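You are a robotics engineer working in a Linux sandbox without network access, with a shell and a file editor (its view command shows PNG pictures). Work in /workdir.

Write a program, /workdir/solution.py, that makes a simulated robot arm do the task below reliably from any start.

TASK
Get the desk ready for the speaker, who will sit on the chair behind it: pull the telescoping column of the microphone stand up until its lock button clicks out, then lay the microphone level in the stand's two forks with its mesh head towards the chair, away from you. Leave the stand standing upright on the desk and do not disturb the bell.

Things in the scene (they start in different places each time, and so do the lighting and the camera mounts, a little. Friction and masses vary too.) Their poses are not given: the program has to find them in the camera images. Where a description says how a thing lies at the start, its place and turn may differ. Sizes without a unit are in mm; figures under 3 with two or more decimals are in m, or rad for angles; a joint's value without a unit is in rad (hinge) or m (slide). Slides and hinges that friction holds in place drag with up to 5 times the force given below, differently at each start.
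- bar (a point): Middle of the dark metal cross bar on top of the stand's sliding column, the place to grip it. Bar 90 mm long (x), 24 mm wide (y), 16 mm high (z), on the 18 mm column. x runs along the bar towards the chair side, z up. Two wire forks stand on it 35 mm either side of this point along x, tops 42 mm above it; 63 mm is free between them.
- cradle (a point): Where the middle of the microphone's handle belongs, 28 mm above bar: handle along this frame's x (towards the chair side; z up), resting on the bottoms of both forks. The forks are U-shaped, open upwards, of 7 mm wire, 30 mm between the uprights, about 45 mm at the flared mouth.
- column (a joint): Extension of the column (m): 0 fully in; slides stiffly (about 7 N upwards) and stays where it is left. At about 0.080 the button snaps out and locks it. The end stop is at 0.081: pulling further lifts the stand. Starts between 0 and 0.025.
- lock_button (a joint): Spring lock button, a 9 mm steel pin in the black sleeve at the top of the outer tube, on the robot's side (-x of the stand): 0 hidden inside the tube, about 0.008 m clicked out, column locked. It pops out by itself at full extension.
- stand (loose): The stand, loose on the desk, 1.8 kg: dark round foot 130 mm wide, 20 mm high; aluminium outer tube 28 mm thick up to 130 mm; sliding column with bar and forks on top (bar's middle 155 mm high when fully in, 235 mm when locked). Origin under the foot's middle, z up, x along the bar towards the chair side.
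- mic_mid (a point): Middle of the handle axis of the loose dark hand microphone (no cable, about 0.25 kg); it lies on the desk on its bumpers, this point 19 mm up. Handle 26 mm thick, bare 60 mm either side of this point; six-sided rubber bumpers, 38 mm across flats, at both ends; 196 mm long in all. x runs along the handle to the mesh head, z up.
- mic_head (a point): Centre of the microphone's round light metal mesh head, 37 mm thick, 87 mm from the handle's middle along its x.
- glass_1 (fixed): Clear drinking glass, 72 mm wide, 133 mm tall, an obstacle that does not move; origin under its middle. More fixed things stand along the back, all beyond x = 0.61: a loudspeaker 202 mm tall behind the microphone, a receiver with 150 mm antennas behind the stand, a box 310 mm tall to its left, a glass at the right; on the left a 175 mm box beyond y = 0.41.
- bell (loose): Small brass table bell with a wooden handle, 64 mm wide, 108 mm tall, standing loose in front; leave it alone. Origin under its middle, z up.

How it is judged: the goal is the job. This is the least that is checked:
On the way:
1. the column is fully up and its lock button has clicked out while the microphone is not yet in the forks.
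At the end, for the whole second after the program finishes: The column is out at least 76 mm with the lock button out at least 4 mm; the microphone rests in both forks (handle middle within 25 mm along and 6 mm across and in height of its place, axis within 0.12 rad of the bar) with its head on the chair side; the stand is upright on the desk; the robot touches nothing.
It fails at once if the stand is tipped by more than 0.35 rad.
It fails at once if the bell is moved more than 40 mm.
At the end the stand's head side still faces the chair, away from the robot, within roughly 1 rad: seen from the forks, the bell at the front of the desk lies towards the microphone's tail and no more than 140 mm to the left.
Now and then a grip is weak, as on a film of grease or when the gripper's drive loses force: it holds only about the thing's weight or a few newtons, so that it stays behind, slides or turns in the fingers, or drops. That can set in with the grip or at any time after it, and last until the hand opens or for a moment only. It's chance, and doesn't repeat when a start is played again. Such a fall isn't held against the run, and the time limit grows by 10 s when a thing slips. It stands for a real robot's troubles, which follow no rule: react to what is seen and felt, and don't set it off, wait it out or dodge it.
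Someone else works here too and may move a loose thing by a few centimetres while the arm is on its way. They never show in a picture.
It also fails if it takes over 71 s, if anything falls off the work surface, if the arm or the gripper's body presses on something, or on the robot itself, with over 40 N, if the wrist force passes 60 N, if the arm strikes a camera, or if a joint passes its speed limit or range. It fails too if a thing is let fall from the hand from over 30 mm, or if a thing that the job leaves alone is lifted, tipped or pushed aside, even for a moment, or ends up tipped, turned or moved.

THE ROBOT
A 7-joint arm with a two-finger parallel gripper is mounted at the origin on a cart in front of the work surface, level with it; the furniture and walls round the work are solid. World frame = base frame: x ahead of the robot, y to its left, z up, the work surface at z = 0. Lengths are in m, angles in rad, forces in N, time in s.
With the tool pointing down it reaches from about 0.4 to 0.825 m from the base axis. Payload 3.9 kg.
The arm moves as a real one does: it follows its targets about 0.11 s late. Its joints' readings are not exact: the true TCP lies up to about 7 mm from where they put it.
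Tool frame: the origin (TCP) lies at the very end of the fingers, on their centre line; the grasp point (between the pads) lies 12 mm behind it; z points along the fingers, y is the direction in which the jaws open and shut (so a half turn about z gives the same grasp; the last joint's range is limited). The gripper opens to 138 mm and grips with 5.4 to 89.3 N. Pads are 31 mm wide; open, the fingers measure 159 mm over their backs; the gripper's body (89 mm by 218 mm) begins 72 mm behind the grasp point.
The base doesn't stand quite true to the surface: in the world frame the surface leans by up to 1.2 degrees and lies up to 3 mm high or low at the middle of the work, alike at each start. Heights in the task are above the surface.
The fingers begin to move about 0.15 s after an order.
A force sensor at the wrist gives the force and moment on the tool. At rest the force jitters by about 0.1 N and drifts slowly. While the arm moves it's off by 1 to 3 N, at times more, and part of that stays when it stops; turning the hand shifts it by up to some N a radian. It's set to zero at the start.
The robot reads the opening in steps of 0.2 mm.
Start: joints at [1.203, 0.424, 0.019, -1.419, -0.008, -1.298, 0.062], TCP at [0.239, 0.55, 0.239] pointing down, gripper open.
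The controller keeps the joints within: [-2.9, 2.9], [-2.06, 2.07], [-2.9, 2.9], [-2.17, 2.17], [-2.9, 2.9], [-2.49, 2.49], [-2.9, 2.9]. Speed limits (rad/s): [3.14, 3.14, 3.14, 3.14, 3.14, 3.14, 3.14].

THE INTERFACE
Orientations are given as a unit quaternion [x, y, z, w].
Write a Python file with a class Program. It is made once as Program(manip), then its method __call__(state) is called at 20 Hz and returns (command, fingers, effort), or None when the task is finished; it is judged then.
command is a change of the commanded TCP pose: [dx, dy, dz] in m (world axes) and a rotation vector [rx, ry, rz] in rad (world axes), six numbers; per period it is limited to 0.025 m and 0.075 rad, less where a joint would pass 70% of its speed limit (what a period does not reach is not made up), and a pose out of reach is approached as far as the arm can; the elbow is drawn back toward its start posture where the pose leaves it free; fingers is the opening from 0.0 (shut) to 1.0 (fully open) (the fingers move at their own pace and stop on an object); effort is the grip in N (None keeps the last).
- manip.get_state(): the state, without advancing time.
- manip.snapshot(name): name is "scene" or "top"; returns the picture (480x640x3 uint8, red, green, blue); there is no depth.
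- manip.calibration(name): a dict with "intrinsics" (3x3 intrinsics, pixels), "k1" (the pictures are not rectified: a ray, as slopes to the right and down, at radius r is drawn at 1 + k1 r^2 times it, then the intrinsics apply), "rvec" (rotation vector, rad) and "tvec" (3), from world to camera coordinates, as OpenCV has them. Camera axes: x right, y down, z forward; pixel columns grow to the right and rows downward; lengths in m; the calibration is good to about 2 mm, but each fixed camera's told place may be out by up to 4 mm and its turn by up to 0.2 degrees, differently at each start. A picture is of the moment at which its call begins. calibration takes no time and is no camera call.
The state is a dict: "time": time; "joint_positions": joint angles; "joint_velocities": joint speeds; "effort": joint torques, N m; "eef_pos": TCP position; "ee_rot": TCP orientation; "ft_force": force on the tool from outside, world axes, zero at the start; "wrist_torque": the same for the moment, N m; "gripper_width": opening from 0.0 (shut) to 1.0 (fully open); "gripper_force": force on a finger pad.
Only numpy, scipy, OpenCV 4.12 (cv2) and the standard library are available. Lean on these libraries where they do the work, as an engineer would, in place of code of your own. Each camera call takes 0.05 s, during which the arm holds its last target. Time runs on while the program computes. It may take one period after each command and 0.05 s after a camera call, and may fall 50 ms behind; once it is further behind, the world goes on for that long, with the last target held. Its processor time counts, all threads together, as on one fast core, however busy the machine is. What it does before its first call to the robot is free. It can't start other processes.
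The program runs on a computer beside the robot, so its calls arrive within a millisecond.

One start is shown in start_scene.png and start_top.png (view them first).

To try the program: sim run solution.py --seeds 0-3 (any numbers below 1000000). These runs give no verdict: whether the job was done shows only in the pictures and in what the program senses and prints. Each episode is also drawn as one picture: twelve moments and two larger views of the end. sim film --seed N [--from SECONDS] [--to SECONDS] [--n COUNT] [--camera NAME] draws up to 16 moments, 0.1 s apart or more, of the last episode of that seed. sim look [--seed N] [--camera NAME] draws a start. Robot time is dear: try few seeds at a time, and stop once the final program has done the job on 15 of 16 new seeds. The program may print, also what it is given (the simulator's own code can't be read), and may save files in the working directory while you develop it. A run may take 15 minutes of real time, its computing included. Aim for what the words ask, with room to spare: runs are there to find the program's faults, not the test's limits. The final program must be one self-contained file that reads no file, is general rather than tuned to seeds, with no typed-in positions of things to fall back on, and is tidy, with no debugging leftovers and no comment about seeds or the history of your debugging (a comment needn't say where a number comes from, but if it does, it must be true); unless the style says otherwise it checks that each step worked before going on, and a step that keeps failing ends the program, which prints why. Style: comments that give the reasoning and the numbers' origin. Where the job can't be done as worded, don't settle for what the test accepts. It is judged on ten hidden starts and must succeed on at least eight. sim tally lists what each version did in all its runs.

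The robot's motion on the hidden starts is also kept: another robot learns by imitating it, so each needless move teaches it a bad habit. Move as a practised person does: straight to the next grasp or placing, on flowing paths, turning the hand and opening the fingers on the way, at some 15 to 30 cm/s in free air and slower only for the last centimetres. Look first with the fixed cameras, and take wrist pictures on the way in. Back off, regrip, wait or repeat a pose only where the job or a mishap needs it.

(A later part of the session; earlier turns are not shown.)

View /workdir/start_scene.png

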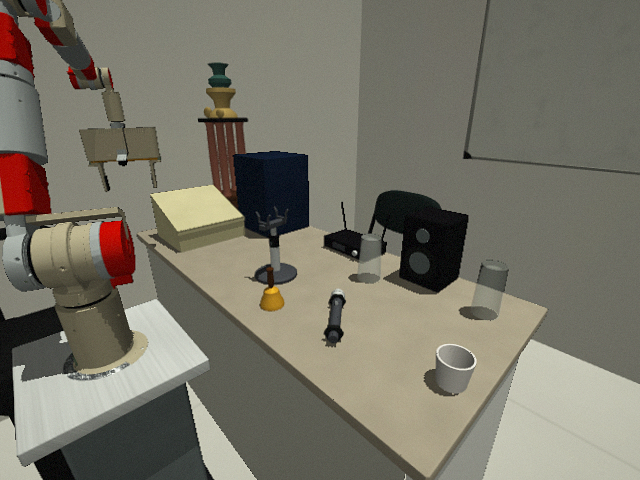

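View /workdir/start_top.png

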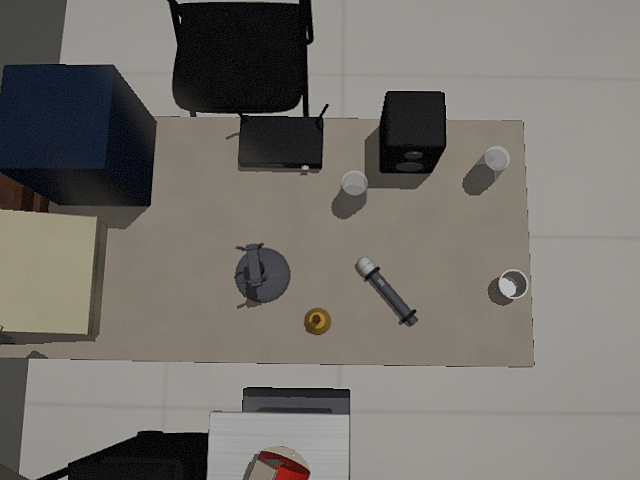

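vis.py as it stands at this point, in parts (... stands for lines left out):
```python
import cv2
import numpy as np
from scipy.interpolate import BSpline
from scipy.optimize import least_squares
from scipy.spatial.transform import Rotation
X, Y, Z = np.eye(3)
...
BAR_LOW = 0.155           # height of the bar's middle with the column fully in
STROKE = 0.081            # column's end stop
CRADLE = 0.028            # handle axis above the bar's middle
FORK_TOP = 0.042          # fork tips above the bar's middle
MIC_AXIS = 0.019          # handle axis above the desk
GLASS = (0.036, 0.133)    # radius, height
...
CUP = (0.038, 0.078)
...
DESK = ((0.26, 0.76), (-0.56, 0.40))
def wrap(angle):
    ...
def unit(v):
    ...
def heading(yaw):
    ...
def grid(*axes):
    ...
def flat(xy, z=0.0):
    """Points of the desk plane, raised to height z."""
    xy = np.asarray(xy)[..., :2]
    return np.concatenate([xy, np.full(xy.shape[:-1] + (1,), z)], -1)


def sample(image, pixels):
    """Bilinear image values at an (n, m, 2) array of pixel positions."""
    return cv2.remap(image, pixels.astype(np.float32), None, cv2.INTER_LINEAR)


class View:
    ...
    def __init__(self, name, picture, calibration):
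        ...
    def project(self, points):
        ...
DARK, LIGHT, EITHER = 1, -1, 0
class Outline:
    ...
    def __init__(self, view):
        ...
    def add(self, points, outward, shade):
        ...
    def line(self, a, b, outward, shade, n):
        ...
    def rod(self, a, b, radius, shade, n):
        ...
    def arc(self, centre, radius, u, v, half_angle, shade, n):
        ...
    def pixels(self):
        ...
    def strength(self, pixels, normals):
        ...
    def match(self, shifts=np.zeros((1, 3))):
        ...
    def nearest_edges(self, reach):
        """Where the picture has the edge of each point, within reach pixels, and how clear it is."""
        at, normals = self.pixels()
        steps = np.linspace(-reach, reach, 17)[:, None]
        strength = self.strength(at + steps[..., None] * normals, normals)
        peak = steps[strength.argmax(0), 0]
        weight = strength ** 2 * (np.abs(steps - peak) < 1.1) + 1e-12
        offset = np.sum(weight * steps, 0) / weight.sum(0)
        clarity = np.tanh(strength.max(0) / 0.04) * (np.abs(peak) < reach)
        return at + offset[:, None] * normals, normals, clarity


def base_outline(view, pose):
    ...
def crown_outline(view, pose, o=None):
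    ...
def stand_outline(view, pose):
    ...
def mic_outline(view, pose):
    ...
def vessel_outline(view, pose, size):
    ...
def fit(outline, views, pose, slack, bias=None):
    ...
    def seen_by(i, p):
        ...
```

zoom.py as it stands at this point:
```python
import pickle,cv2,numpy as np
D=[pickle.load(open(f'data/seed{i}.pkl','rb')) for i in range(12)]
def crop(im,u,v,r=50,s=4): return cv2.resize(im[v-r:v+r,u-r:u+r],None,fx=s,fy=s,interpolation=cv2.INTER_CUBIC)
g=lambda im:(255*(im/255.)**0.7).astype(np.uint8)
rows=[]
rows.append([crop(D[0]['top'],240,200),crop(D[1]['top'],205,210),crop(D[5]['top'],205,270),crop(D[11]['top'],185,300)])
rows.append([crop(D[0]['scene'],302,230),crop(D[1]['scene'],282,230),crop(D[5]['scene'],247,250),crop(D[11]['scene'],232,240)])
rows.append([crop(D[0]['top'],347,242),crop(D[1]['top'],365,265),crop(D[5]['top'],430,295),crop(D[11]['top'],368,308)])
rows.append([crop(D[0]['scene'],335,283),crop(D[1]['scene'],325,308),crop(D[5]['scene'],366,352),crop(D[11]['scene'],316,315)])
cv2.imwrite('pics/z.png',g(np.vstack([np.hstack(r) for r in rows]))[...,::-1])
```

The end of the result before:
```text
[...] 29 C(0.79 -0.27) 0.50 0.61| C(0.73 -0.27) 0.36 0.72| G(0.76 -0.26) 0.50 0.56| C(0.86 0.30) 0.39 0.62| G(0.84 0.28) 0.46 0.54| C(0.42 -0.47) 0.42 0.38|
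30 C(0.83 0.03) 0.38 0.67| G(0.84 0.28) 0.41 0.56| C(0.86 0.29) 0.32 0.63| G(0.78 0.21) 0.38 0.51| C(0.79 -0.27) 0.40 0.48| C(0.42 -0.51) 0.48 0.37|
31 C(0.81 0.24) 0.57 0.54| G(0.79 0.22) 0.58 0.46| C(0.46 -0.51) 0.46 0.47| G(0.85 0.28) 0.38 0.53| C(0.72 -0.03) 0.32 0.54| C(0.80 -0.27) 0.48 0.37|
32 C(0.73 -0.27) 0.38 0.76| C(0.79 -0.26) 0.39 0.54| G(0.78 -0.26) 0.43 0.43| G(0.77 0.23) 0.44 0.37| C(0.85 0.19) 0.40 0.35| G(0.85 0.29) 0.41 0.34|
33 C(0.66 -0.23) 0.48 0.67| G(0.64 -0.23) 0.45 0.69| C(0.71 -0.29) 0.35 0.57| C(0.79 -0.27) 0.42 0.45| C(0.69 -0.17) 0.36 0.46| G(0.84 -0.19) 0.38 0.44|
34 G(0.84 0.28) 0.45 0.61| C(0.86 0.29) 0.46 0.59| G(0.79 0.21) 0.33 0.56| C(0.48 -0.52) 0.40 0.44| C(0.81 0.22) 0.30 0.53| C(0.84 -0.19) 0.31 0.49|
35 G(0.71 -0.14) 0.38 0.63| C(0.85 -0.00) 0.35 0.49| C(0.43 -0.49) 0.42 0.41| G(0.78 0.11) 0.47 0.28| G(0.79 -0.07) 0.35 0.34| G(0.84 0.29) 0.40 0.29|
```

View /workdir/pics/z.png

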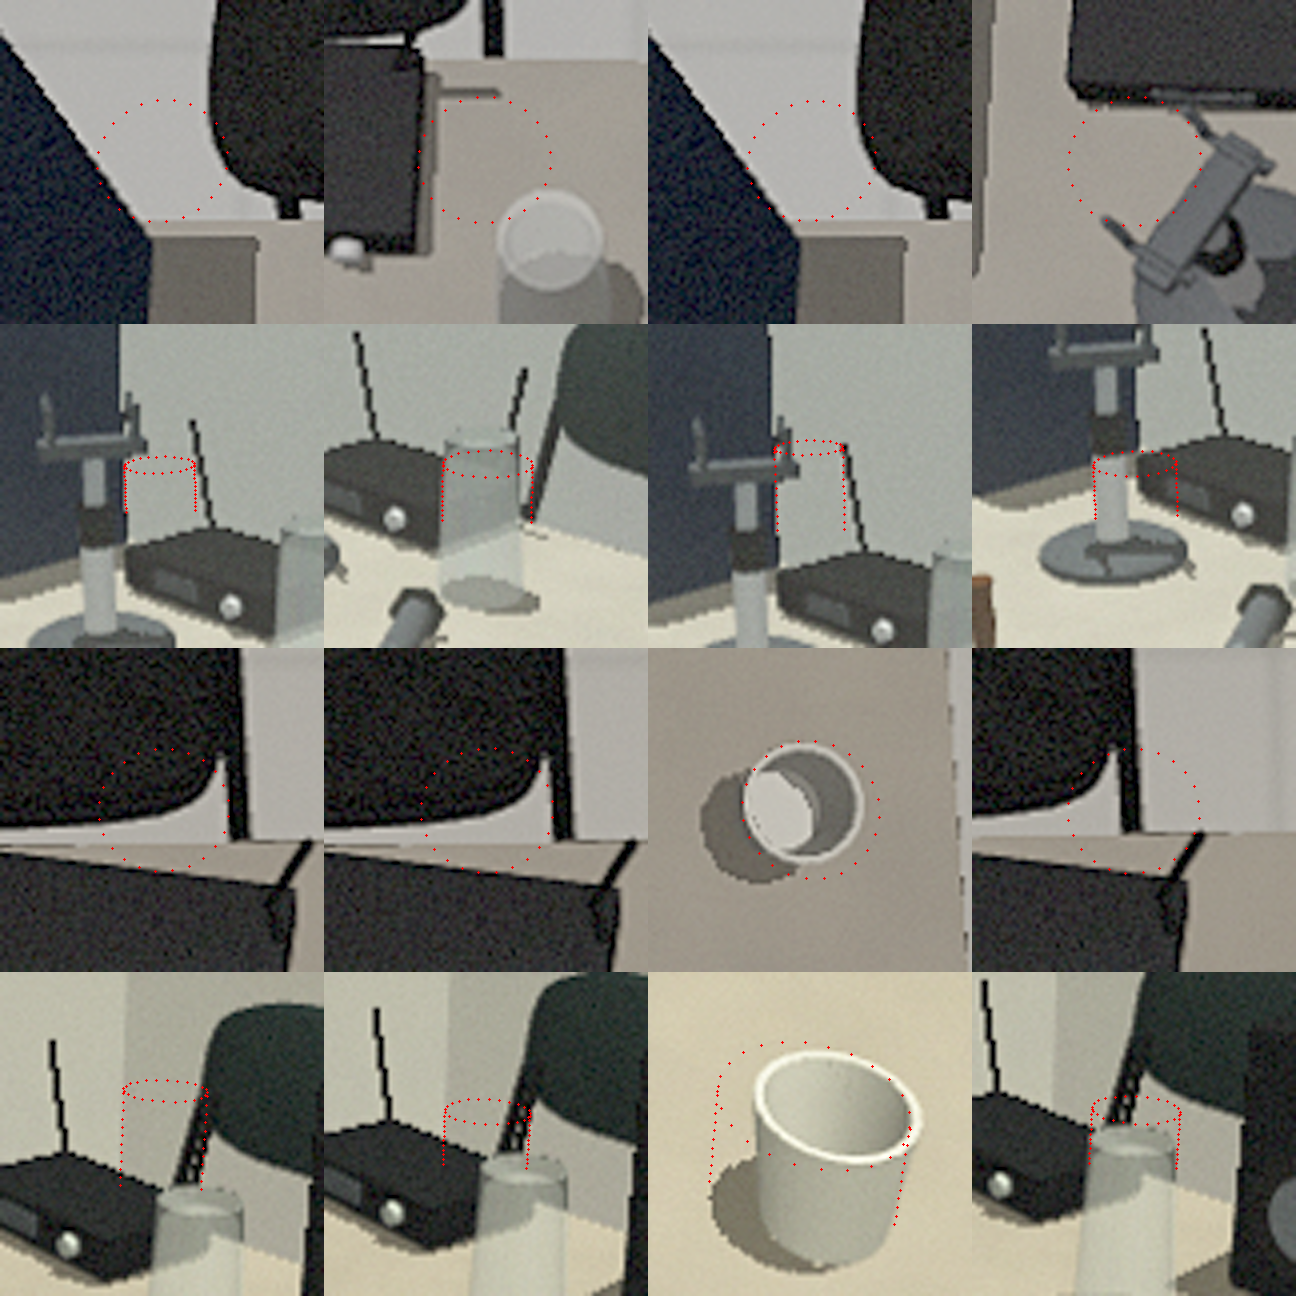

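```bash
cd /workdir; export OMP_NUM_THREADS=1; cat > solution.py <<'E'
"""Raise the microphone stand's column until it locks, then lay the microphone in its forks.

Things are found by fitting their outlines to the edges in both fixed cameras. The job itself is a
generator (Program.job) that yields once per control period. Lengths in m, angles in rad.
"""
from collections import namedtuple

import cv2
import numpy as np
from scipy.interpolate import BPoly, interp1d
from scipy.ndimage import gaussian_filter1d, maximum_filter
from scipy.spatial.transform import Rotation

X, Y, Z = np.eye(3)

# From the task description.
PERIOD = 0.05
MAX_STEP, MAX_TURN = 0.025, 0.075           # per period
START_TCP = np.array([0.239, 0.55, 0.239])  # the commanded pose, which the readings sag below
FULL_OPENING = 0.138
PAD_DEPTH = 0.012                           # grasp point behind the TCP
BAR_LOW = 0.155                             # height of the bar's middle with the column fully in
STROKE = 0.081                              # the column's end stop
CRADLE = 0.028                              # handle axis above the bar's middle
FORK_TOP = 0.042                            # fork tips above the bar's middle
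MIC_AXIS = 0.019                            # handle axis above the desk

# Measured in the pictures: rim radius and height of a glass (it tapers upwards) and of the white
# cup, which the description does not list.
VESSELS = ((0.029, 0.133), (0.033, 0.066))
DESK = ((0.26, 0.78), (-0.60, 0.40))        # x and y range that is searched

# Chosen. The openings leave 17 mm or more a side for the errors of cameras and arm.
BAR_OPENING, MIC_OPENING = 0.062, 0.060
BAR_GRIP, MIC_GRIP, LIGHT_GRIP = 60.0, 40.0, 8.0
CRUISE, ACCELERATION, TURN_RATE = 0.25, 0.6, 1.25
MARGIN = 0.014                              # least room between the hand and an obstacle
ATTEMPTS = 4


class Failure(Exception):
    """A step that cannot be completed; the text says why."""


def wrap(angle):
    return (angle + np.pi) % (2 * np.pi) - np.pi


def unit(v):
    return v / np.maximum(np.linalg.norm(v, axis=-1, keepdims=True), 1e-9)


def limited(v, length):
    return v * min(1.0, length / max(np.linalg.norm(v), 1e-9))


def heading(yaw):
    return np.array([np.cos(yaw), np.sin(yaw), 0.0])


def azimuth(p):
    return np.arctan2(p[..., 1], p[..., 0])


def span(reach, step):
    return np.arange(-round(reach / step), round(reach / step) + 1) * step


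def grid(*axes):
    return np.stack(np.meshgrid(*axes, indexing="ij"), -1).reshape(-1, len(axes))


def flat(xy, z=0.0):
    """Points of the desk plane, raised to height z."""
    xy = np.asarray(xy)[..., :2]
    return np.concatenate([xy, np.full(xy.shape[:-1] + (1,), z)], -1)


def shifted(pose, shift):
    return np.concatenate([pose[:3] + shift, pose[3:]])


# ---------------------------------------------------------------------------------------------
# The hand's shape. A hand pose is (x, y, z, yaw, pitch, roll); with all angles zero it points
# down with its jaws across x. Boxes are (low corner, high corner) about the TCP, z up the hand.

def attitude(pose):
    return Rotation.from_euler("ZYX", pose[..., 3:6])


def hand_boxes(opening):
    return [((-0.016, -opening / 2 - 0.011, 0.0), (0.016, opening / 2 + 0.011, 0.084)),  # fingers
            ((-0.045, -0.109, 0.084), (0.045, 0.109, 0.215)),                            # body
            ((-0.085, -0.025, 0.075), (0.0, 0.025, 0.215)),      # bracket, seen in the pictures
            ((-0.040, -0.040, 0.215), (0.040, 0.040, 0.385))]    # wrist, likewise


HELD_MIC = ((-0.120, -0.022, -0.015), (0.120, 0.022, 0.035))


def clearance(poses, boxes, obstacles):
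    """Least distance from the boxes to the obstacle points, for each hand pose."""
    poses = np.atleast_2d(poses)
    near = np.all((obstacles > poses[:, :3].min(0) - [0.25, 0.25, 0.06])
                  & (obstacles < poses[:, :3].max(0) + [0.25, 0.25, 0.4]), 1)
    local = ((obstacles[near] - poses[:, None, :3]) @ attitude(poses).as_matrix()).astype(np.float32)
    least = np.ones(len(poses))
    for low, high in boxes:
        squared = sum((local[..., k] - local[..., k].clip(low[k], high[k])) ** 2 for k in range(3))
        least = np.minimum(least, squared.min(1, initial=1.0))
    return np.sqrt(least)


def arm_solids(state, holding):
    """Corner points of convex solids that cover the hand and the arm, to mask them in pictures."""
    hand = Rotation.from_quat(state["ee_rot"]) * Rotation.from_rotvec(np.pi * X)
    boxes = hand_boxes(state["gripper_width"] * FULL_OPENING) + [HELD_MIC] * holding
    solids = [state["eef_pos"] + hand.apply(grid(*zip(*box))) for box in boxes]
    # Link offsets fitted to joint and TCP readings; the shoulder's height is from the pictures.
    q = state["joint_positions"]
    shoulder = Rotation.from_rotvec(q[0] * Z).apply([0, 0.067, 0.28])
    upper_arm = Rotation.from_euler("ZYZ", q[:3])
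    root, elbow = shoulder + upper_arm.apply([[0, -0.1, 0], [0.015, -0.1, 0.5]])
    wrist = state["eef_pos"] + hand.apply(0.385 * Z)
    ball = 0.07 * unit(grid(*[(-1, 0, 1)] * 3))
    return solids + [np.vstack([elbow + ball, end + ball]) for end in (root, wrist)]


# ---------------------------------------------------------------------------------------------
# Seeing

def sample(image, pixels):
    """Bilinear image values at an (n, m, 2) array of pixel positions."""
    return cv2.remap(image, pixels.astype(np.float32), None, cv2.INTER_LINEAR)


class View:
    """One picture with its camera model, its edges and the part of it that the arm hides."""

    def __init__(self, name, picture, calibration, solids):
        self.name, self.picture = name, picture
        self.K = np.asarray(calibration["intrinsics"], float)
        self.k1 = float(calibration["k1"])
        self.R = cv2.Rodrigues(np.asarray(calibration["rvec"], float))[0]
        self.t = np.asarray(calibration["tvec"], float)
        self.eye = -self.R.T @ self.t
        grey = cv2.cvtColor(picture, cv2.COLOR_RGB2GRAY).astype(np.float32)
        self.grey = cv2.GaussianBlur(grey, (0, 0), 0.7)
        self.hidden = np.zeros_like(grey)
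        for corners in solids:
            cv2.fillConvexPoly(self.hidden, cv2.convexHull(self.project(corners).astype(np.int32)), 1)
        # Relative to the brightness around it, an edge is equally strong in light and in shadow.
        gain = (1 - self.hidden) / (8 * (cv2.blur(grey, (11, 11)) + 25))
        self.slope = cv2.merge([cv2.Sobel(self.grey, -1, 1, 0) * gain,
                                cv2.Sobel(self.grey, -1, 0, 1) * gain, self.hidden])

    def project(self, points):
        c = (points.reshape(-1, 3) @ self.R.T + self.t).T
        x, y = c[0] / c[2], c[1] / c[2]
        bend = 1 + self.k1 * (x * x + y * y)
        pixels = [x * bend * self.K[0, 0] + self.K[0, 2], y * bend * self.K[1, 1] + self.K[1, 2]]
        return np.stack(pixels, -1).reshape(points.shape[:-1] + (2,))

    def across(self, point, reach, step):
        """A grid of shifts square to the line of sight to a point."""
        return grid(span(reach, step), span(reach, step)) @ np.linalg.svd([point - self.eye])[2][1:]


DARK, LIGHT, EITHER = 1, -1, 0


class Outline:
    """The edges a thing shows to one camera: points, outward directions, and its shade there."""

    def __init__(self, view, contrast=0.04):
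        self.view, self.contrast = view, contrast
        self.points, self.outward, self.shade = np.zeros((0, 3)), np.zeros((0, 3)), np.zeros(0)

    def add(self, points, outward, shade):
        self.points = np.vstack([self.points, points])
        self.outward = np.vstack([self.outward, np.broadcast_to(outward, points.shape)])
        self.shade = np.append(self.shade, np.full(len(points), shade))

    def line(self, a, b, outward, shade, n):
        self.add(a + np.outer((np.arange(n) + 0.5) / n, b - a), outward, shade)

    def rod(self, a, b, radius, shade, n):
        side = unit(np.cross(b - a, a - self.view.eye))
        for s in (side, -side):
            self.line(a + radius * s, b + radius * s, s, shade, n)

    def arc(self, centre, radius, u, v, half_angle, shade, n):
        angle = ((np.arange(n) + 0.5) / n * 2 - 1) * half_angle
        outward = np.outer(np.cos(angle), u) + np.outer(np.sin(angle), v)
        tangent = np.cross(np.cross(u, v), outward)
        across = unit(np.cross(tangent, centre - self.view.eye))
        self.add(centre + radius * outward, across * np.sign(np.sum(across * outward, 1))[:, None], shade)

    def pixels(self):
        at = self.view.project(self.points)
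        return at, unit(self.view.project(self.points + 1e-3 * self.outward) - at)

    def strength(self, pixels, normals):
        """How strong an edge of the right direction lies at each pixel, and whether it is hidden."""
        gx, gy, hidden = cv2.split(sample(self.view.slope, pixels))
        across = gx * normals[:, 0] + gy * normals[:, 1]
        along = gx * normals[:, 1] - gy * normals[:, 0]
        across = np.where(self.shade == EITHER, np.abs(across), across * self.shade)
        return np.maximum(across - 0.7 * np.abs(along), 0) / self.contrast, hidden

    def scores(self, shifts):
        """Share of the outline that lies on edges, for each shift; hidden points count half."""
        strength, hidden = self.strength(self.view.project(self.points + shifts[:, None]), self.pixels()[1])
        return np.mean(np.tanh(strength) + 0.5 * hidden, 1)

    def score(self):
        return self.scores(np.zeros((1, 3)))[0]

    def nearest_edges(self, reach):
        """Where the picture has the edge of each point, within reach pixels, and how clear it is."""
        at, normals = self.pixels()
        steps = np.linspace(-reach, reach, 17)[:, None]
        strength = self.strength(at + steps[..., None] * normals, normals)[0]
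        peak = steps[strength.argmax(0), 0]
        weight = strength ** 2 * (np.abs(steps - peak) < 1.1) + 1e-12
        offset = np.sum(weight * steps, 0) / weight.sum(0)
        return at + offset[:, None] * normals, normals, np.tanh(strength.max(0)) * (np.abs(peak) < reach)


# The outlines use the description's sizes; details that it leaves out (rim of the foot, sleeve,
# bend of the forks, bumpers) are measured in the pictures.

def base_outline(view, pose):
    """Foot, tube and sleeve of the stand; pose begins with (x, y, z)."""
    o, at = Outline(view), pose[:3]
    front = unit(flat(view.eye - at))
    side = np.cross(Z, front)
    o.arc(at + 0.001 * Z, 0.065, front, side, np.pi / 2, DARK, 20)
    o.arc(at + 0.010 * Z, 0.065, -front, side, np.pi / 2, DARK, 20)
    if view.name == "scene":
        o.rod(at + 0.036 * Z, at + 0.090 * Z, 0.014, EITHER, 10)
        o.rod(at + 0.102 * Z, at + 0.128 * Z, 0.016, DARK, 4)
        for height, shade in ((0.098, DARK), (0.010, LIGHT)):
            rim = at + height * Z + 0.014 * front
            o.line(rim - 0.009 * side, rim + 0.009 * side, -Z, shade, 5)
    return o


def crown_outline(view, pose):
    """Column, bar and forks; pose is the stand's (x, y, z, yaw, extension)."""
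    o, bar = Outline(view), pose[:3] + (BAR_LOW + pose[4]) * Z
    u, v = heading(pose[3]), heading(pose[3] + np.pi / 2)
    sight = view.eye - bar
    for long, half_long, short, half_short, n in ((u, 0.030, v, 0.012, 10), (v, 0.010, u, 0.045, 3)):
        near = np.copysign(half_short, sight @ short) * short
        across = unit(np.cross(long, sight))
        edges = [bar + near + 0.008 * Z, bar - near + 0.008 * Z]
        if view.name == "scene":
            edges.append(bar + near - 0.008 * Z)
        for edge in edges:
            o.line(edge - half_long * long, edge + half_long * long, across, EITHER, n)
    for end, side in grid([-0.035, 0.035], [-1, 1]):
        root, knee, tip = (bar + end * u + side * y * v + z * Z
                           for y, z in ((0.0185, 0.014), (0.0185, 0.030), (0.026, FORK_TOP)))
        if view.name == "scene":
            o.rod(root, knee, 0.004, EITHER, 2)
        o.rod(knee, tip, 0.0035, EITHER, 2)
    if view.name == "scene":
        o.rod(pose[:3] + 0.133 * Z, bar - 0.010 * Z, 0.009, EITHER, 4)
    return o


def stand_outline(view, pose):
    o, crown = base_outline(view, pose), crown_outline(view, pose)
    o.add(crown.points, crown.outward, crown.shade)
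    return o


def mic_outline(view, pose, pitch=0.0, shade=DARK):
    """The microphone; pose is (x, y, z, yaw) of the handle's middle, pitch lowers the head."""
    o, mid = Outline(view), pose[:3]
    u, v = heading(pose[3]) * np.cos(pitch) - Z * np.sin(pitch), heading(pose[3] + np.pi / 2)
    o.rod(mid - 0.054 * u, mid + 0.054 * u, 0.013, shade, 12)
    o.rod(mid - 0.085 * u, mid - 0.075 * u, 0.011, shade, 2)
    for x in (-0.065, 0.065):
        o.rod(mid + (x - 0.002) * u, mid + (x + 0.002) * u, 0.021, shade, 2)
    head = mid + 0.087 * u
    sight = unit(view.eye - head)
    side = unit(np.cross(sight, u))
    forward = np.cross(side, sight)
    o.arc(head, 0.018, forward, side, 1.7, EITHER, 10)
    o.line(mid - 0.088 * u - 0.005 * side - 0.010 * abs(sight @ u) * forward,
           mid - 0.088 * u + 0.005 * side - 0.010 * abs(sight @ u) * forward, -forward, shade, 3)
    if view.name == "top":
        neck = mid + 0.069 * u + 0.017 * Z
        o.line(neck - 0.012 * v, neck + 0.012 * v, u, DARK, 8)
    return o


def vessel_outline(view, at, radius, height):
    """A glass or cup; its rim is faint, but lighter than the desk."""
    o = Outline(view, contrast=0.012)
    if view.name == "top":
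        o.arc(at + height * Z, radius, X, Y, np.pi, LIGHT, 20)
    else:
        o.arc(at + height * Z, radius, X, Y, np.pi, EITHER, 20)
        o.rod(at + 0.5 * height * Z, at + height * Z, 0.031, EITHER, 8)
    return o


def fit(outline, views, pose, slack, bias=None):
    """Draw a pose onto the edges in the views; returns the pose and the cameras' biases.

    slack says how far each number of the pose is expected to change. Each camera sees the thing
    shifted by its own calibration error (bias), which is fitted too unless it is given.
    """
    n = len(pose)
    known = np.ravel([bias[v.name] if bias else np.zeros(3) for v in views])
    prior = np.concatenate([pose, known])
    spread = np.concatenate([slack, np.full(known.size, 1e-5 if bias else 0.003)])
    slots = [slice(n + 3 * i, n + 3 * i + 3) for i in range(len(views))]
    p = prior.copy()
    if not bias:
        for view, slot in zip(views, slots):
            shifts = view.across(p[:3], 0.014, 0.002)
            p[slot] = shifts[outline(view, pose).scores(shifts).argmax()]
    for reach in (2.5, 2.0, 1.5):
        rows, gaps = [], []
        for view, slot in zip(views, slots):
            seen = shifted(p[:n], p[slot])
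            o = outline(view, seen)
            at = view.project(o.points)
            edges, normals, clarity = o.nearest_edges(reach)
            nudged = [o.points + 1e-4 * axis for axis in (X, Y, Z)]
            nudged += [outline(view, seen + 1e-4 * axis).points for axis in np.eye(n)[3:]]
            J = np.zeros((len(at), len(p)))
            J[:, :n] = np.sum((view.project(np.array(nudged)) - at) * normals, -1).T / 1e-4
            J[:, slot] = J[:, :3]
            rows.append(J * clarity[:, None])
            gaps.append(np.sum((edges - at) * normals, 1) * clarity)
        # An edge is taken to be good to 0.6 pixels; reweighting lets go of shadows' edges.
        A, b = np.vstack(rows) * spread / 0.6, np.concatenate(gaps) / 0.6
        step = np.zeros(len(p))
        for _ in range(5):
            w = 1 / (1 + (A @ step - b) ** 2 / reach)
            step = np.linalg.solve(A.T * w @ A + np.eye(len(p)), A.T * w @ b + (prior - p) / spread)
        p += step * spread
    return p[:n], {view.name: p[slot] for view, slot in zip(views, slots)}


class Thing:
    """A loose thing that is followed from picture to picture."""

    def __init__(self, outline, views, pose, slack):
        self.outline, self.slack = outline, np.array(slack)
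        self.pose, self.bias = fit(outline, views, pose, slack)
        self.slack[2] = 0.0005      # from now on it only moves along the desk

    def seen_in(self, view, turn=0.0):
        pose = shifted(self.pose, self.bias[view.name])
        pose[3] += turn
        return self.outline(view, pose)

    def score(self, views):
        return np.mean([self.seen_in(view).score() for view in views])

    def has_moved(self, views):
        """Whether it is missing from its place, or fits clearly better somewhere near."""
        shifts = flat(grid(span(0.048, 0.004), span(0.048, 0.004)))
        scores = np.mean([self.seen_in(view).scores(shifts) for view in views], 0)
        here = scores[np.linalg.norm(shifts, axis=1) < 0.007].max()
        return here < 0.48 or here < scores.max() - 0.05

    def refit(self, views):
        self.pose = fit(self.outline, views, self.pose, self.slack, self.bias)[0]

    def search(self, views):
        """Find it again after a push of some centimetres."""
        shifts, turns = flat(grid(span(0.072, 0.004), span(0.072, 0.004))), span(0.4, 0.08)
        scores = np.array([sum(self.seen_in(view, turn).scores(shifts) for view in views) for turn in turns])
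        turn, shift = np.unravel_index(scores.argmax(), scores.shape)
        self.pose = shifted(self.pose, shifts[shift])
        self.pose[3] += turns[turn]
        self.refit(views)

    def update(self, views):
        if self.has_moved(views):
            self.search(views)
        else:
            self.refit(views)


def desk_map(height, step=0.004, area=DESK):
    """Points at one height above the desk, as an (n, m, 3) array."""
    axes = [np.arange(*limits, step) for limits in area]
    return flat(grid(*axes), height).reshape(len(axes[0]), -1, 3)


def disc(size):
    return cv2.getStructuringElement(cv2.MORPH_ELLIPSE, (size, size))


def dark_places(view, places, width):
    """Which places of a desk map are hidden or darker than the desk some cells (width) around."""
    pixels = view.project(places)
    shade = np.log(sample(view.grey, pixels) + 25)
    darker = cv2.morphologyEx(shade, cv2.MORPH_BLACKHAT, np.ones((width, width), np.uint8))
    return (darker > 0.12) | (sample(view.hidden, pixels) > 0)


def find_crown(views, base, bias, yaws, extensions):
    """The stand's whole pose, given where its foot is."""
    middle = np.mean(extensions)
    lifts = np.outer(extensions - middle, Z)
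    scores = np.array([sum(crown_outline(v, np.r_[base + bias[v.name], yaw, middle]).scores(lifts)
                           for v in views) for yaw in yaws])
    yaw, extension = np.unravel_index(scores.argmax(), scores.shape)
    return np.r_[base, yaws[yaw], extensions[extension]]


def find_stand(views):
    places = desk_map(0.0)
    middle = places.mean((0, 1))
    places = places[maximum_filter(dark_places(views[0], places, 41), 5)]
    base = places[base_outline(views[0], middle).scores(places - middle).argmax()]
    base, bias = fit(base_outline, views, base, [0.01, 0.01, 0.002])
    # The bar looks the same from both ends; its chair side is the one that points away from the robot.
    pose = find_crown(views, base, bias, span(1.2, 0.08), np.arange(0, 0.03, 0.003))
    stand = Thing(stand_outline, views, np.r_[flat(pose), pose[3:]], [0.01, 0.01, 0.002, 0.1, 0.01])
    return stand if stand.score(views) > 0.6 else None


def head_stands_out(view, pose, pitch=0.0):
    """Whether the light head is at the end where the pose has it, as far as the view can tell."""
    axis = heading(pose[3]) * np.cos(pitch) - Z * np.sin(pitch)
    pixels = view.project(pose[:3] + np.array([[0.085, 0.090, 0.095], [-0.066, -0.075, -0.082]])[..., None] * axis)
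    head, tail = sample(view.grey, pixels).mean(1)
    return head > 1.3 * tail or sample(view.hidden, pixels).any()


def find_mic(views):
    """Search the whole desk for the microphone."""
    places = desk_map(MIC_AXIS)
    middle = places.mean((0, 1))
    places = places[dark_places(views[0], places, 13) & maximum_filter(dark_places(views[1], places, 25), 7)]
    guesses = []
    for yaw in np.arange(-np.pi, np.pi, 0.1):
        scores = mic_outline(views[0], np.r_[middle, yaw]).scores(places - middle)
        guesses += [(scores[k], np.r_[places[k], yaw]) for k in np.argsort(scores)[-2:]]
    guesses = [pose for _, pose in sorted(guesses, key=lambda g: -g[0])[:30] if head_stands_out(views[0], pose)]
    found = [Thing(mic_outline, views, pose, [0.01, 0.01, 0.002, 0.1]) for pose in guesses[:3]]
    mic = max(found, key=lambda thing: thing.score(views), default=None)
    return mic if mic and mic.score(views) > 0.7 else None


def find_raised_mic(view, pose, pitches):
    """Score, pitch and shift of the microphone near a pose in the air, where any background may lie behind it."""
    shifts = (view.across(pose[:3], 0.012, 0.003) + span(0.015, 0.015)[:, None, None] * heading(pose[3])).reshape(-1, 3)
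    best = (0.0, 0.0, np.zeros(3))
    for pitch in pitches:
        scores = mic_outline(view, pose, pitch, EITHER).scores(shifts)
        shift = shifts[scores.argmax()]
        if scores.max() > best[0] and head_stands_out(view, shifted(pose, shift), pitch):
            best = (scores.max(), pitch, shift)
    return best


def walls(footprint, top, bottom=0.0):
    """Obstacle points on the upright sides over a footprint."""
    return np.vstack([flat(footprint, z) for z in np.arange(top, bottom, -0.025)])


def ring(centre, radius):
    angle = np.linspace(0, 2 * np.pi, 6 + int(radius / 0.003), endpoint=False)
    return centre[:2] + radius * np.c_[np.cos(angle), np.sin(angle)]


def stand_points(pose):
    bar = BAR_LOW + pose[4]
    crown = pose[:3] + grid(span(0.045, 0.015), span(0.028, 0.014)) @ [heading(pose[3]), heading(pose[3] + np.pi / 2)]
    return np.vstack([walls(ring(pose, 0.065), 0.012), walls(ring(pose, 0.02), bar),
                      walls(crown, bar + FORK_TOP, bar - 0.01)])


def find_bell(view):
    """Obstacle points of the bell, the only brass-coloured thing on the desk; None if it is not in sight."""
    places = desk_map(0.015)
    pixels = view.project(places)
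    colour = cv2.cvtColor(sample(view.picture, pixels), cv2.COLOR_RGB2HSV)
    brass = cv2.inRange(colour, (10, 130, 50), (32, 255, 255)) * (sample(view.hidden, pixels) == 0)
    contours = cv2.findContours(brass, cv2.RETR_EXTERNAL, cv2.CHAIN_APPROX_NONE)[0]
    skirt = max(map(cv2.convexHull, contours), key=cv2.contourArea, default=None)
    if skirt is None or cv2.contourArea(skirt) < 130:       # a whole skirt covers 200 cells
        return None
    column, row = np.round(cv2.minEnclosingCircle(skirt)[0]).astype(int)
    return np.vstack([walls(ring(places[row, column], 0.032), 0.05),
                      walls(ring(places[row, column], 0.013), 0.110)])


def find_fixtures(views):
    """Obstacle points of the glasses, the cup and the boxes round the work."""
    top, scene = views
    points = []
    places = desk_map(0.0, 0.004, (DESK[0], (DESK[1][0], 0.2)))
    middle = places.mean((0, 1))
    rims = []
    for radius, height in VESSELS:
        scores = vessel_outline(top, middle, radius, height).scores(places.reshape(-1, 3) - middle)
        scores = scores.reshape(places.shape[:2])
        peaks = (scores == maximum_filter(scores, 15)) & (scores > 0.6)
        for at, score in zip(places[peaks], scores[peaks]):
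            side = vessel_outline(scene, at, radius, height).scores(scene.across(at, 0.012, 0.002)).max()
            rims.append((score + side, at, height))
    for score, at, height in rims:      # one rim may fit both sizes; the side view decides
        if all(score >= other or np.linalg.norm(at - place) > 0.05 for other, place, _ in rims):
            points.append(walls(ring(at, 0.035), height))

    # The dark things at the back lie beyond x = 0.61, and the top camera sees where their fronts
    # meet the desk. The blue box is 310 mm tall, nothing else over the loudspeaker's 202 mm.
    places = desk_map(0.0, 0.005, ((0.60, 0.82), (-0.5, 0.55)))
    colour = cv2.blur(sample(top.picture, top.project(places)), (3, 3)).astype(float)
    dark = colour[..., 0] < 0.33 * np.percentile(colour[..., 0], 80)
    blue = colour[..., 2] > 1.25 * colour[..., 0] + 5
    for mask, height in ((dark & ~blue, 0.202), (blue, 0.310)):
        mask = cv2.morphologyEx(mask.astype(np.uint8), cv2.MORPH_OPEN, np.ones((9, 9), np.uint8))
        for contour in cv2.findContours(cv2.dilate(mask, None), cv2.RETR_EXTERNAL, cv2.CHAIN_APPROX_NONE)[0]:
            points.append(walls(places[contour[::3, 0, 1], contour[::3, 0, 0]], height))
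    # The description puts a 175 mm box beyond y = 0.41.
    points.append(flat(grid(np.arange(DESK[0][0], 0.61, 0.025), np.arange(0.41, 0.62, 0.025)), 0.175))
    return np.vstack(points)
E
cat > t3.py <<'E'
from solution import *
import pickle,time
np.set_printoptions(precision=3,suppress=True,linewidth=200)
def load(i):
    d=pickle.load(open(f'data/seed{i}.pkl','rb'))
    return [View(n,d[n],d[n+'_cal'],arm_solids(d['state'],False)) for n in ('top','scene')]
if __name__=='__main__':
  ims=[];out=[]
  for i in range(36):
    T=[time.time()];V=load(i);T+=[time.time()]
    s=find_stand(V);T+=[time.time()];m=find_mic(V);T+=[time.time()];b=find_bell(V[0]);f=find_fixtures(V);T+=[time.time()]
    mv=s.has_moved(V[1:]),m.has_moved(V[1:]);T+=[time.time()]
    O=np.vstack([b,f]);sp=s.pose.copy();sp[4]=.081
    c=clearance(np.r_[s.pose[:3]+(.143+s.pose[4])*Z,s.pose[3],0,0],hand_boxes(.06),O),clearance(np.r_[m.pose[:3]-.01*Z,m.pose[3],0,0],hand_boxes(.06),np.vstack([O,stand_points(sp)]))
    print(i,s.pose,'%.2f'%s.score(V),m.pose,'%.2f'%m.score(V),np.array(mv),len(f),np.ravel(c),np.diff(T))
    out.append((s.pose,m.pose,O))
    im=V[0].picture.copy()
    for p,z in zip(V[0].project(O).astype(int),O[:,2]): cv2.circle(im,tuple(p),0,(255,0,0) if z>.1 else (0,255,0),-1)
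    ims.append(cv2.resize(im[90:380,60:560],None,fx=.8,fy=.8,interpolation=cv2.INTER_AREA))
  pickle.dump(out,open('data/poses.pkl','wb'))
  cv2.imwrite('pics/z.png',np.vstack([np.hstack(ims[k:k+4]) for k in range(0,36,4)])[...,::-1])
E
python3 t3.py
```

View /workdir/pics/z.png

```text
0 [ 0.627  0.105 -0.    -0.591  0.027] 0.80 [ 0.554 -0.129  0.019 -2.586] 0.83 [False False] 1895 [0.056 0.038] [0.023 0.115 0.601 0.094 0.009]
1 [ 0.588  0.164 -0.001  0.536  0.013] 0.82 [ 0.45  -0.202  0.019 -0.027] 0.87 [False False] 1759 [0.05  0.087] [0.012 0.091 0.433 0.06  0.007]
2 [ 0.573  0.189 -0.    -0.484  0.014] 0.79 [ 0.492 -0.263  0.017  0.447] 0.85 [False False] 1689 [0.097 0.083] [0.011 0.091 0.554 0.054 0.007]
3 [ 0.613  0.023 -0.001  0.118  0.012] 0.87 [ 0.518 -0.297  0.019  1.124] 0.86 [False False] 1713 [0.086 0.093] [0.01  0.085 0.391 0.06  0.007]
4 [ 0.62   0.078 -0.001 -0.481  0.014] 0.84 [ 0.437 -0.271  0.019 -3.018] 0.89 [False False] 1832 [0.023 0.043] [0.008 0.082 0.407 0.066 0.007]
5 [ 0.469  0.176 -0.002 -0.228  0.007] 0.84 [ 0.407 -0.355  0.02   1.651] 0.88 [False False] 1774 [0.015 0.048] [0.01  0.084 0.422 0.059 0.007]
6 [ 0.54   0.202 -0.001 -0.119  0.005] 0.80 [ 0.565 -0.149  0.02  -0.96 ] 0.91 [False False] 1397 [0.05 0.  ] [0.01  0.086 0.419 0.059 0.007]
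7 [ 0.616  0.116 -0.001 -0.308  0.013] 0.81 [ 0.435 -0.156  0.016  1.134] 0.92 [False False] 1619 [0.021 0.026] [0.011 0.087 0.399 0.058 0.007]
8 [ 0.495  0.102 -0.001  0.358  0.01 ] 0.81 [ 0.551 -0.253  0.02   2.698] 0.94 [False False] 1734 [0.159 0.069] [0.009 0.085 0.454 0.055 0.008]
9 [ 0.593  0.175 -0.001  0.335  0.018] 0.84 [ 0.441 -0.308  0.019 -2.523] 0.87 [False False] 1709 [0.089 0.035] [0.011 0.087 0.434 0.063 0.007]
10 [ 0.55   0.008 -0.    -0.372  0.008] 0.78 [ 0.418 -0.336  0.019  0.492] 0.87 [False False] 1919 [0.048 0.042] [0.009 0.089 0.348 0.058 0.007]
11 [ 0.409  0.224 -0.001 -0.562  0.008] 0.84 [ 0.399 -0.188  0.019 -1.888] 0.88 [False False] 1845 [0.092 0.056] [0.009 0.095 0.599 0.065 0.007]
12 [ 0.441  0.258 -0.002 -0.376  0.018] 0.85 [ 0.492 -0.35   0.02  -2.187] 0.86 [False False] 1811 [0.076 0.08 ] [0.011 0.087 0.423 0.061 0.007]
13 [ 0.608  0.235 -0.001 -0.254  0.002] 0.81 [ 0.488 -0.354  0.02   1.157] 0.89 [False False] 1542 [0.027 0.075] [0.007 0.087 0.4   0.059 0.007]
14 [ 0.552  0.178 -0.001  0.443  0.003] 0.77 [ 0.463 -0.357  0.02   2.629] 0.93 [False False] 1793 [0.093 0.028] [0.007 0.087 0.439 0.065 0.007]
Traceback (most recent call last):
  File "/workdir/t3.py", line 13, in <module>
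    O=np.vstack([b,f]);sp=s.pose.copy();sp[4]=.081
ValueError: all the input array dimensions except for the concatenation axis must match exactly, but along dimension 1, the array at index 0 has size 1 and the array at index 1 has size 3
```

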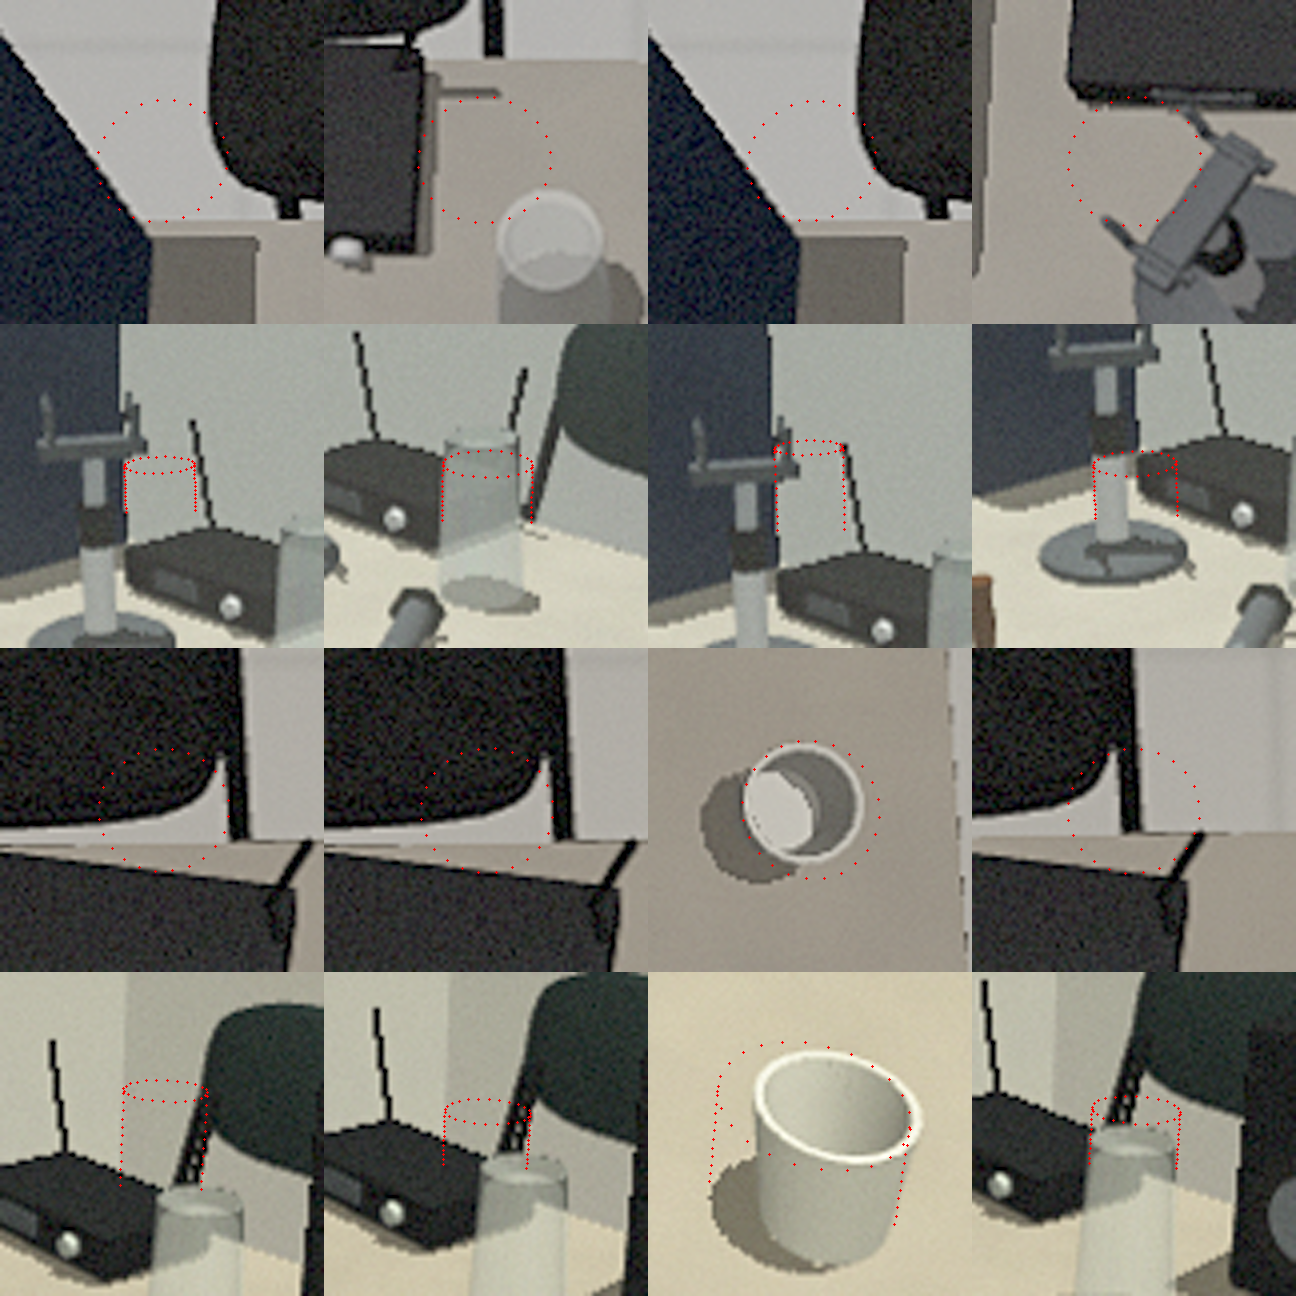

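```bash
cd /workdir; export OMP_NUM_THREADS=1; python3 - <<'E'
s=open('solution.py').read()
s=s.replace("""    colour = cv2.cvtColor(sample(view.picture, pixels), cv2.COLOR_RGB2HSV)
    brass = cv2.inRange(colour, (10, 130, 50), (32, 255, 255)) * (sample(view.hidden, pixels) == 0)
""","""    colour = sample(view.picture, pixels)
    red, green, blue = cv2.split(colour / np.median(colour, (0, 1)))    # relative to the desk
    brass = ((red > blue + 0.25) & (green > blue + 0.12) & (sample(view.hidden, pixels) == 0)).astype(np.uint8)
""")
open('solution.py','w').write(s)
E
python3 t3.py | cut -c1-130 | tail -22
```

View /workdir/pics/z.png

```text
13 [ 0.608  0.235 -0.001 -0.254  0.002] 0.81 [ 0.488 -0.354  0.02   1.157] 0.89 [False False] 1542 [0.027 0.075] [0.005 0.08  0.36
14 [ 0.552  0.178 -0.001  0.443  0.003] 0.77 [ 0.463 -0.357  0.02   2.629] 0.93 [False False] 1793 [0.093 0.028] [0.005 0.087 0.41
15 [ 0.516  0.142 -0.    -0.541  0.012] 0.86 [ 0.476 -0.333  0.019 -0.28 ] 0.86 [False False] 1367 [0.021 0.027] [0.005 0.086 0.36
16 [ 0.603  0.191 -0.    -0.147  0.024] 0.81 [ 0.419 -0.302  0.02   1.796] 0.90 [False False] 1666 [0.06  0.071] [0.008 0.088 0.48
17 [ 0.607  0.022 -0.001 -0.151  0.01 ] 0.80 [ 0.516 -0.282  0.02  -0.691] 0.92 [False False] 1954 [0.019 0.082] [0.012 0.086 0.37
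18 [ 0.638  0.139 -0.002 -0.488  0.011] 0.82 [ 0.533 -0.244  0.018  2.825] 0.92 [False False] 1854 [0.054 0.057] [0.006 0.083 0.34
19 [ 0.466  0.271 -0.002 -0.513  0.012] 0.82 [ 0.399 -0.2    0.017  0.196] 0.88 [False False] 1893 [0.066 0.   ] [0.008 0.082 0.30
20 [0.556 0.168 0.    0.053 0.013] 0.84 [ 0.529 -0.276  0.02  -1.263] 0.88 [False False] 1776 [0.058 0.074] [0.006 0.082 0.526 0.0
21 [ 0.602  0.123  0.001 -0.486  0.022] 0.85 [ 0.484 -0.171  0.02   2.5  ] 0.93 [False False] 1395 [0.108 0.043] [0.006 0.08  0.34
22 [ 0.445  0.137 -0.002  0.202  0.022] 0.79 [ 0.564 -0.227  0.018 -1.624] 0.88 [False False] 1690 [0.143 0.027] [0.006 0.079 0.34
23 [ 0.576  0.086 -0.    -0.448  0.022] 0.78 [ 0.521 -0.187  0.02  -0.115] 0.89 [False False] 1741 [0.092 0.063] [0.007 0.092 0.49
24 [ 0.625  0.081 -0.002  0.021  0.021] 0.83 [ 0.453 -0.338  0.018 -2.468] 0.90 [False False] 1840 [0.028 0.065] [0.005 0.079 0.40
25 [ 0.555  0.122 -0.001 -0.155  0.017] 0.79 [ 0.361 -0.392  0.018  0.966] 0.85 [False False] 1798 [0.106 0.035] [0.006 0.109 0.42
26 [ 0.524 -0.008 -0.001  0.264  0.017] 0.82 [ 0.582 -0.2    0.019  1.543] 0.89 [False False] 1836 [0.111 0.008] [0.006 0.081 0.35
27 [ 0.474 -0.007 -0.002 -0.209  0.002] 0.81 [ 0.607 -0.269  0.019  2.585] 0.84 [False False] 1698 [0.099 0.   ] [0.007 0.084 0.41
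28 [ 0.494  0.151 -0.001 -0.539  0.015] 0.81 [ 0.462 -0.202  0.019  1.469] 0.88 [False False] 1820 [0.047 0.037] [0.007 0.084 0.37
29 [ 0.522  0.188 -0.001 -0.272  0.017] 0.82 [ 0.496 -0.221  0.019 -1.246] 0.94 [False False] 1842 [0.062 0.066] [0.007 0.077 0.33
30 [ 0.474  0.078 -0.001  0.126  0.023] 0.76 [ 0.46  -0.334  0.019  2.787] 0.95 [False False] 2002 [0.129 0.045] [0.011 0.087 0.40
31 [ 0.492  0.061 -0.001 -0.024  0.016] 0.81 [ 0.438 -0.24   0.02   1.979] 0.91 [False False] 1581 [0.113 0.115] [0.007 0.083 0.44
32 [ 0.487  0.034 -0.002 -0.198  0.005] 0.80 [ 0.451 -0.175  0.016  0.758] 0.93 [False False] 1633 [0.088 0.045] [0.01  0.082 0.44
33 [ 0.558  0.19   0.    -0.282  0.008] 0.77 [ 0.569 -0.397  0.019  0.937] 0.88 [False False] 2078 [0.047 0.036] [0.01  0.095 0.41
34 [ 0.521  0.173 -0.001  0.202  0.001] 0.78 [ 0.393 -0.187  0.02   1.323] 0.83 [False False] 1712 [0.093 0.129] [0.006 0.089 0.34
Traceback (most recent call last):
  File "/workdir/t3.py", line 13, in <module>
    O=np.vstack([b,f]);sp=s.pose.copy();sp[4]=.081
ValueError: all the input array dimensions except for the concatenation axis must match exactly, but along dimension 1, the array at index 0 has size 1 and the array at index 1 has size 3
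```

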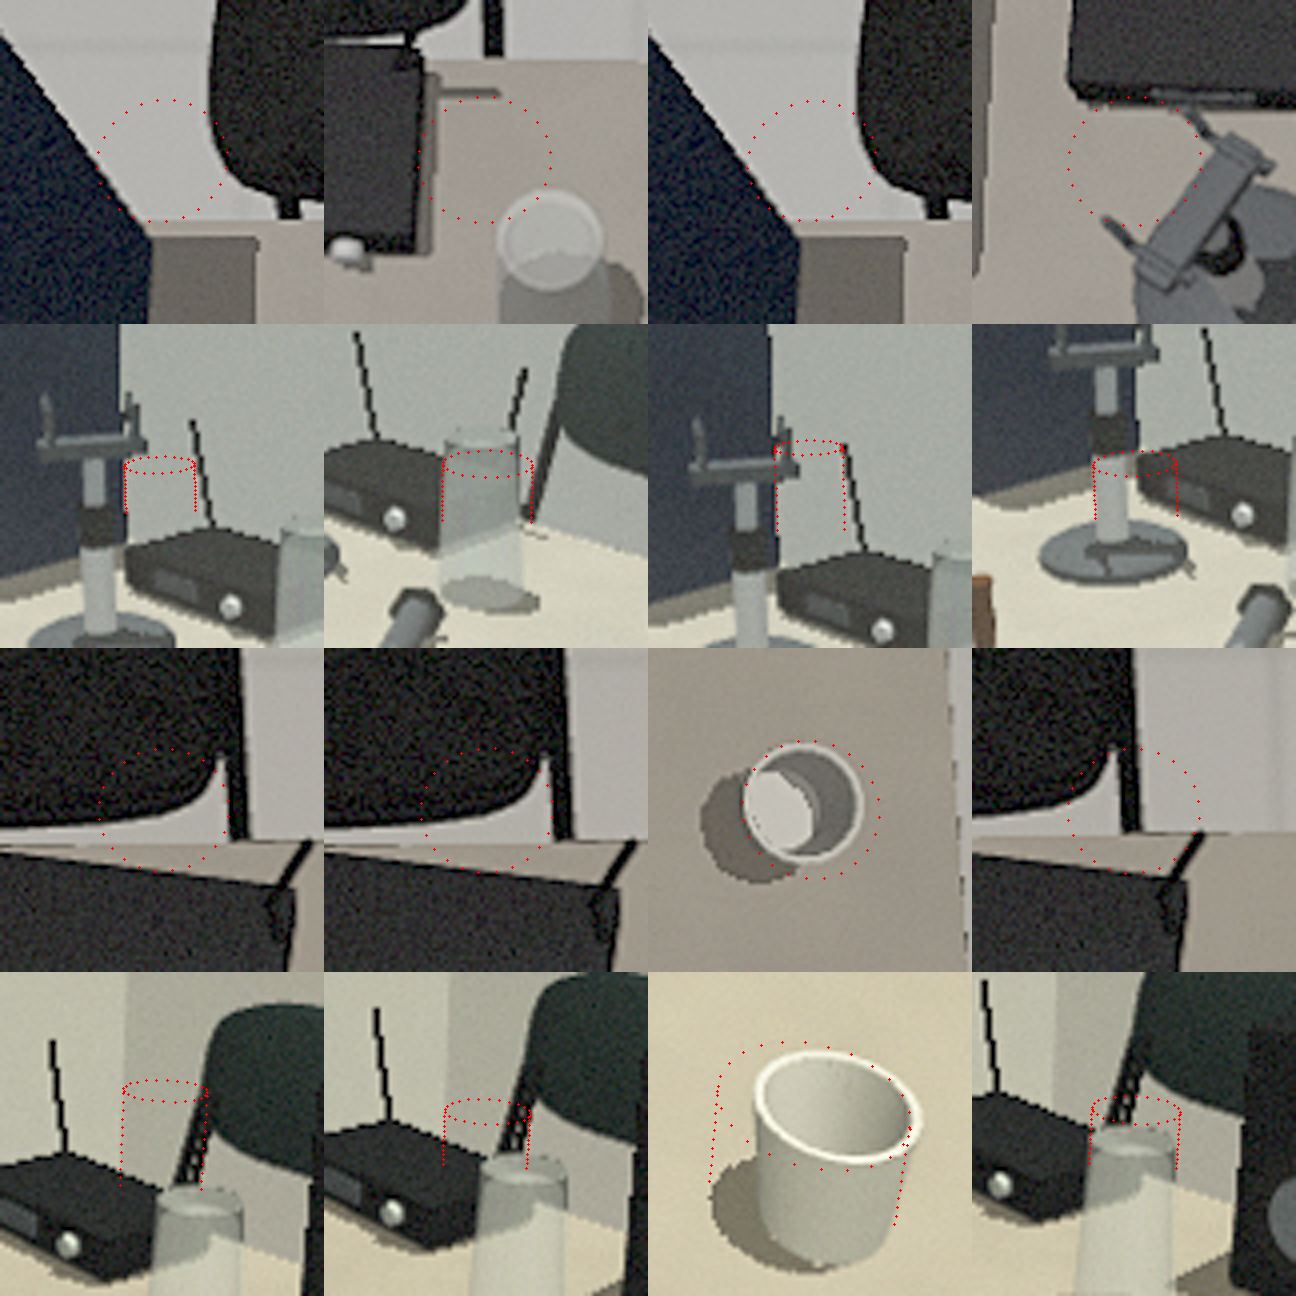

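```bash
cd /workdir; export OMP_NUM_THREADS=1; python3 - <<'E'
s=open('solution.py').read()
s=s.replace("(red > blue + 0.25) & (green > blue + 0.12)","(red > 1.3 * blue + 0.1) & (green > 0.5 * red)")
open('solution.py','w').write(s)
from t3 import *
for i in range(36):
    v=load(i)[0];pl=desk_map(.015);c=sample(v.picture,v.project(pl));r,g,b=cv2.split(c/np.median(c,(0,1)))
    m=((r>1.3*b+.1)&(g>.5*r)&(sample(v.hidden,v.project(pl))==0)).astype(np.uint8)
    A=sorted([cv2.contourArea(cv2.convexHull(k)) for k in cv2.findContours(m,0,1)[0]])[::-1][:2]
    print(i,A,np.median(np.dstack([r,g,b])[m>0],0),end=' | ')
E
rm pics/z.png; python3 t3.py | cut -c1-130 | tail -1
```

View /workdir/pics/z.png

```text
0 [161.5] [0.828 0.703 0.339] | 1 [168.5] [0.732 0.58  0.264] | 2 [163.5] [0.781 0.615 0.303] | 3 [161.0] [0.713 0.585 0.287] | 4 [159.5] [0.645 0.526 0.234] | 5 [162.5] [0.703 0.574 0.248] | 6 [159.0] [0.674 0.578 0.376] | 7 [160.5] [0.692 0.577 0.255] | 8 [161.0] [0.639 0.526 0.239] | 9 [161.5] [0.662 0.554 0.252] | 10 [161.0] [0.903 0.762 0.443] | 11 [162.0] [0.769 0.634 0.298] | 12 [160.0] [0.756 0.595 0.286] | 13 [154.5] [0.805 0.699 0.412] | 14 [162.0] [0.855 0.713 0.336] | 15 [149.0] [0.736 0.627 0.398] | 16 [160.5] [0.725 0.602 0.262] | 17 [159.5] [0.792 0.664 0.412] | 18 [163.0] [0.805 0.661 0.3  ] | 19 [158.0] [0.776 0.647 0.391] | 20 [168.5] [0.863 0.688 0.33 ] | 21 [159.0] [0.762 0.636 0.389] | 22 [163.5] [0.738 0.607 0.264] | 23 [166.0] [0.835 0.682 0.337] | 24 [159.0] [0.576 0.464 0.205] | 25 [162.5] [0.984 0.851 0.523] | 26 [158.5] [0.732 0.615 0.336] | 27 [164.0] [0.719 0.591 0.245] | 28 [167.5] [0.636 0.524 0.235] | 29 [161.0] [0.779 0.642 0.286] | 30 [160.5] [0.769 0.655 0.355] | 31 [164.0] [0.652 0.512 0.235] | 32 [162.5] [0.593 0.483 0.219] | 33 [161.0] [0.745 0.617 0.273] | 34 [158.0] [0.769 0.648 0.425] | 35 [121.5, 0.0] [0.798 0.683 0.442] | 34 [ 0.521  0.173 -0.001  0.202  0.001] 0.78 [ 0.393 -0.187  0.02   1.323] 0.83 [False False] 1712 [0.093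 0.129] [0.008 0.094 0.40
Traceback (most recent call last):
  File "/workdir/t3.py", line 13, in <module>
    O=np.vstack([b,f]);sp=s.pose.copy();sp[4]=.081
ValueError: all the input array dimensions except for the concatenation axis must match exactly, but along dimension 1, the array at index 0 has size 1 and the array at index 1 has size 3
```

```text
The path /workdir/pics/z.png does not exist. Please provide a valid path.
```

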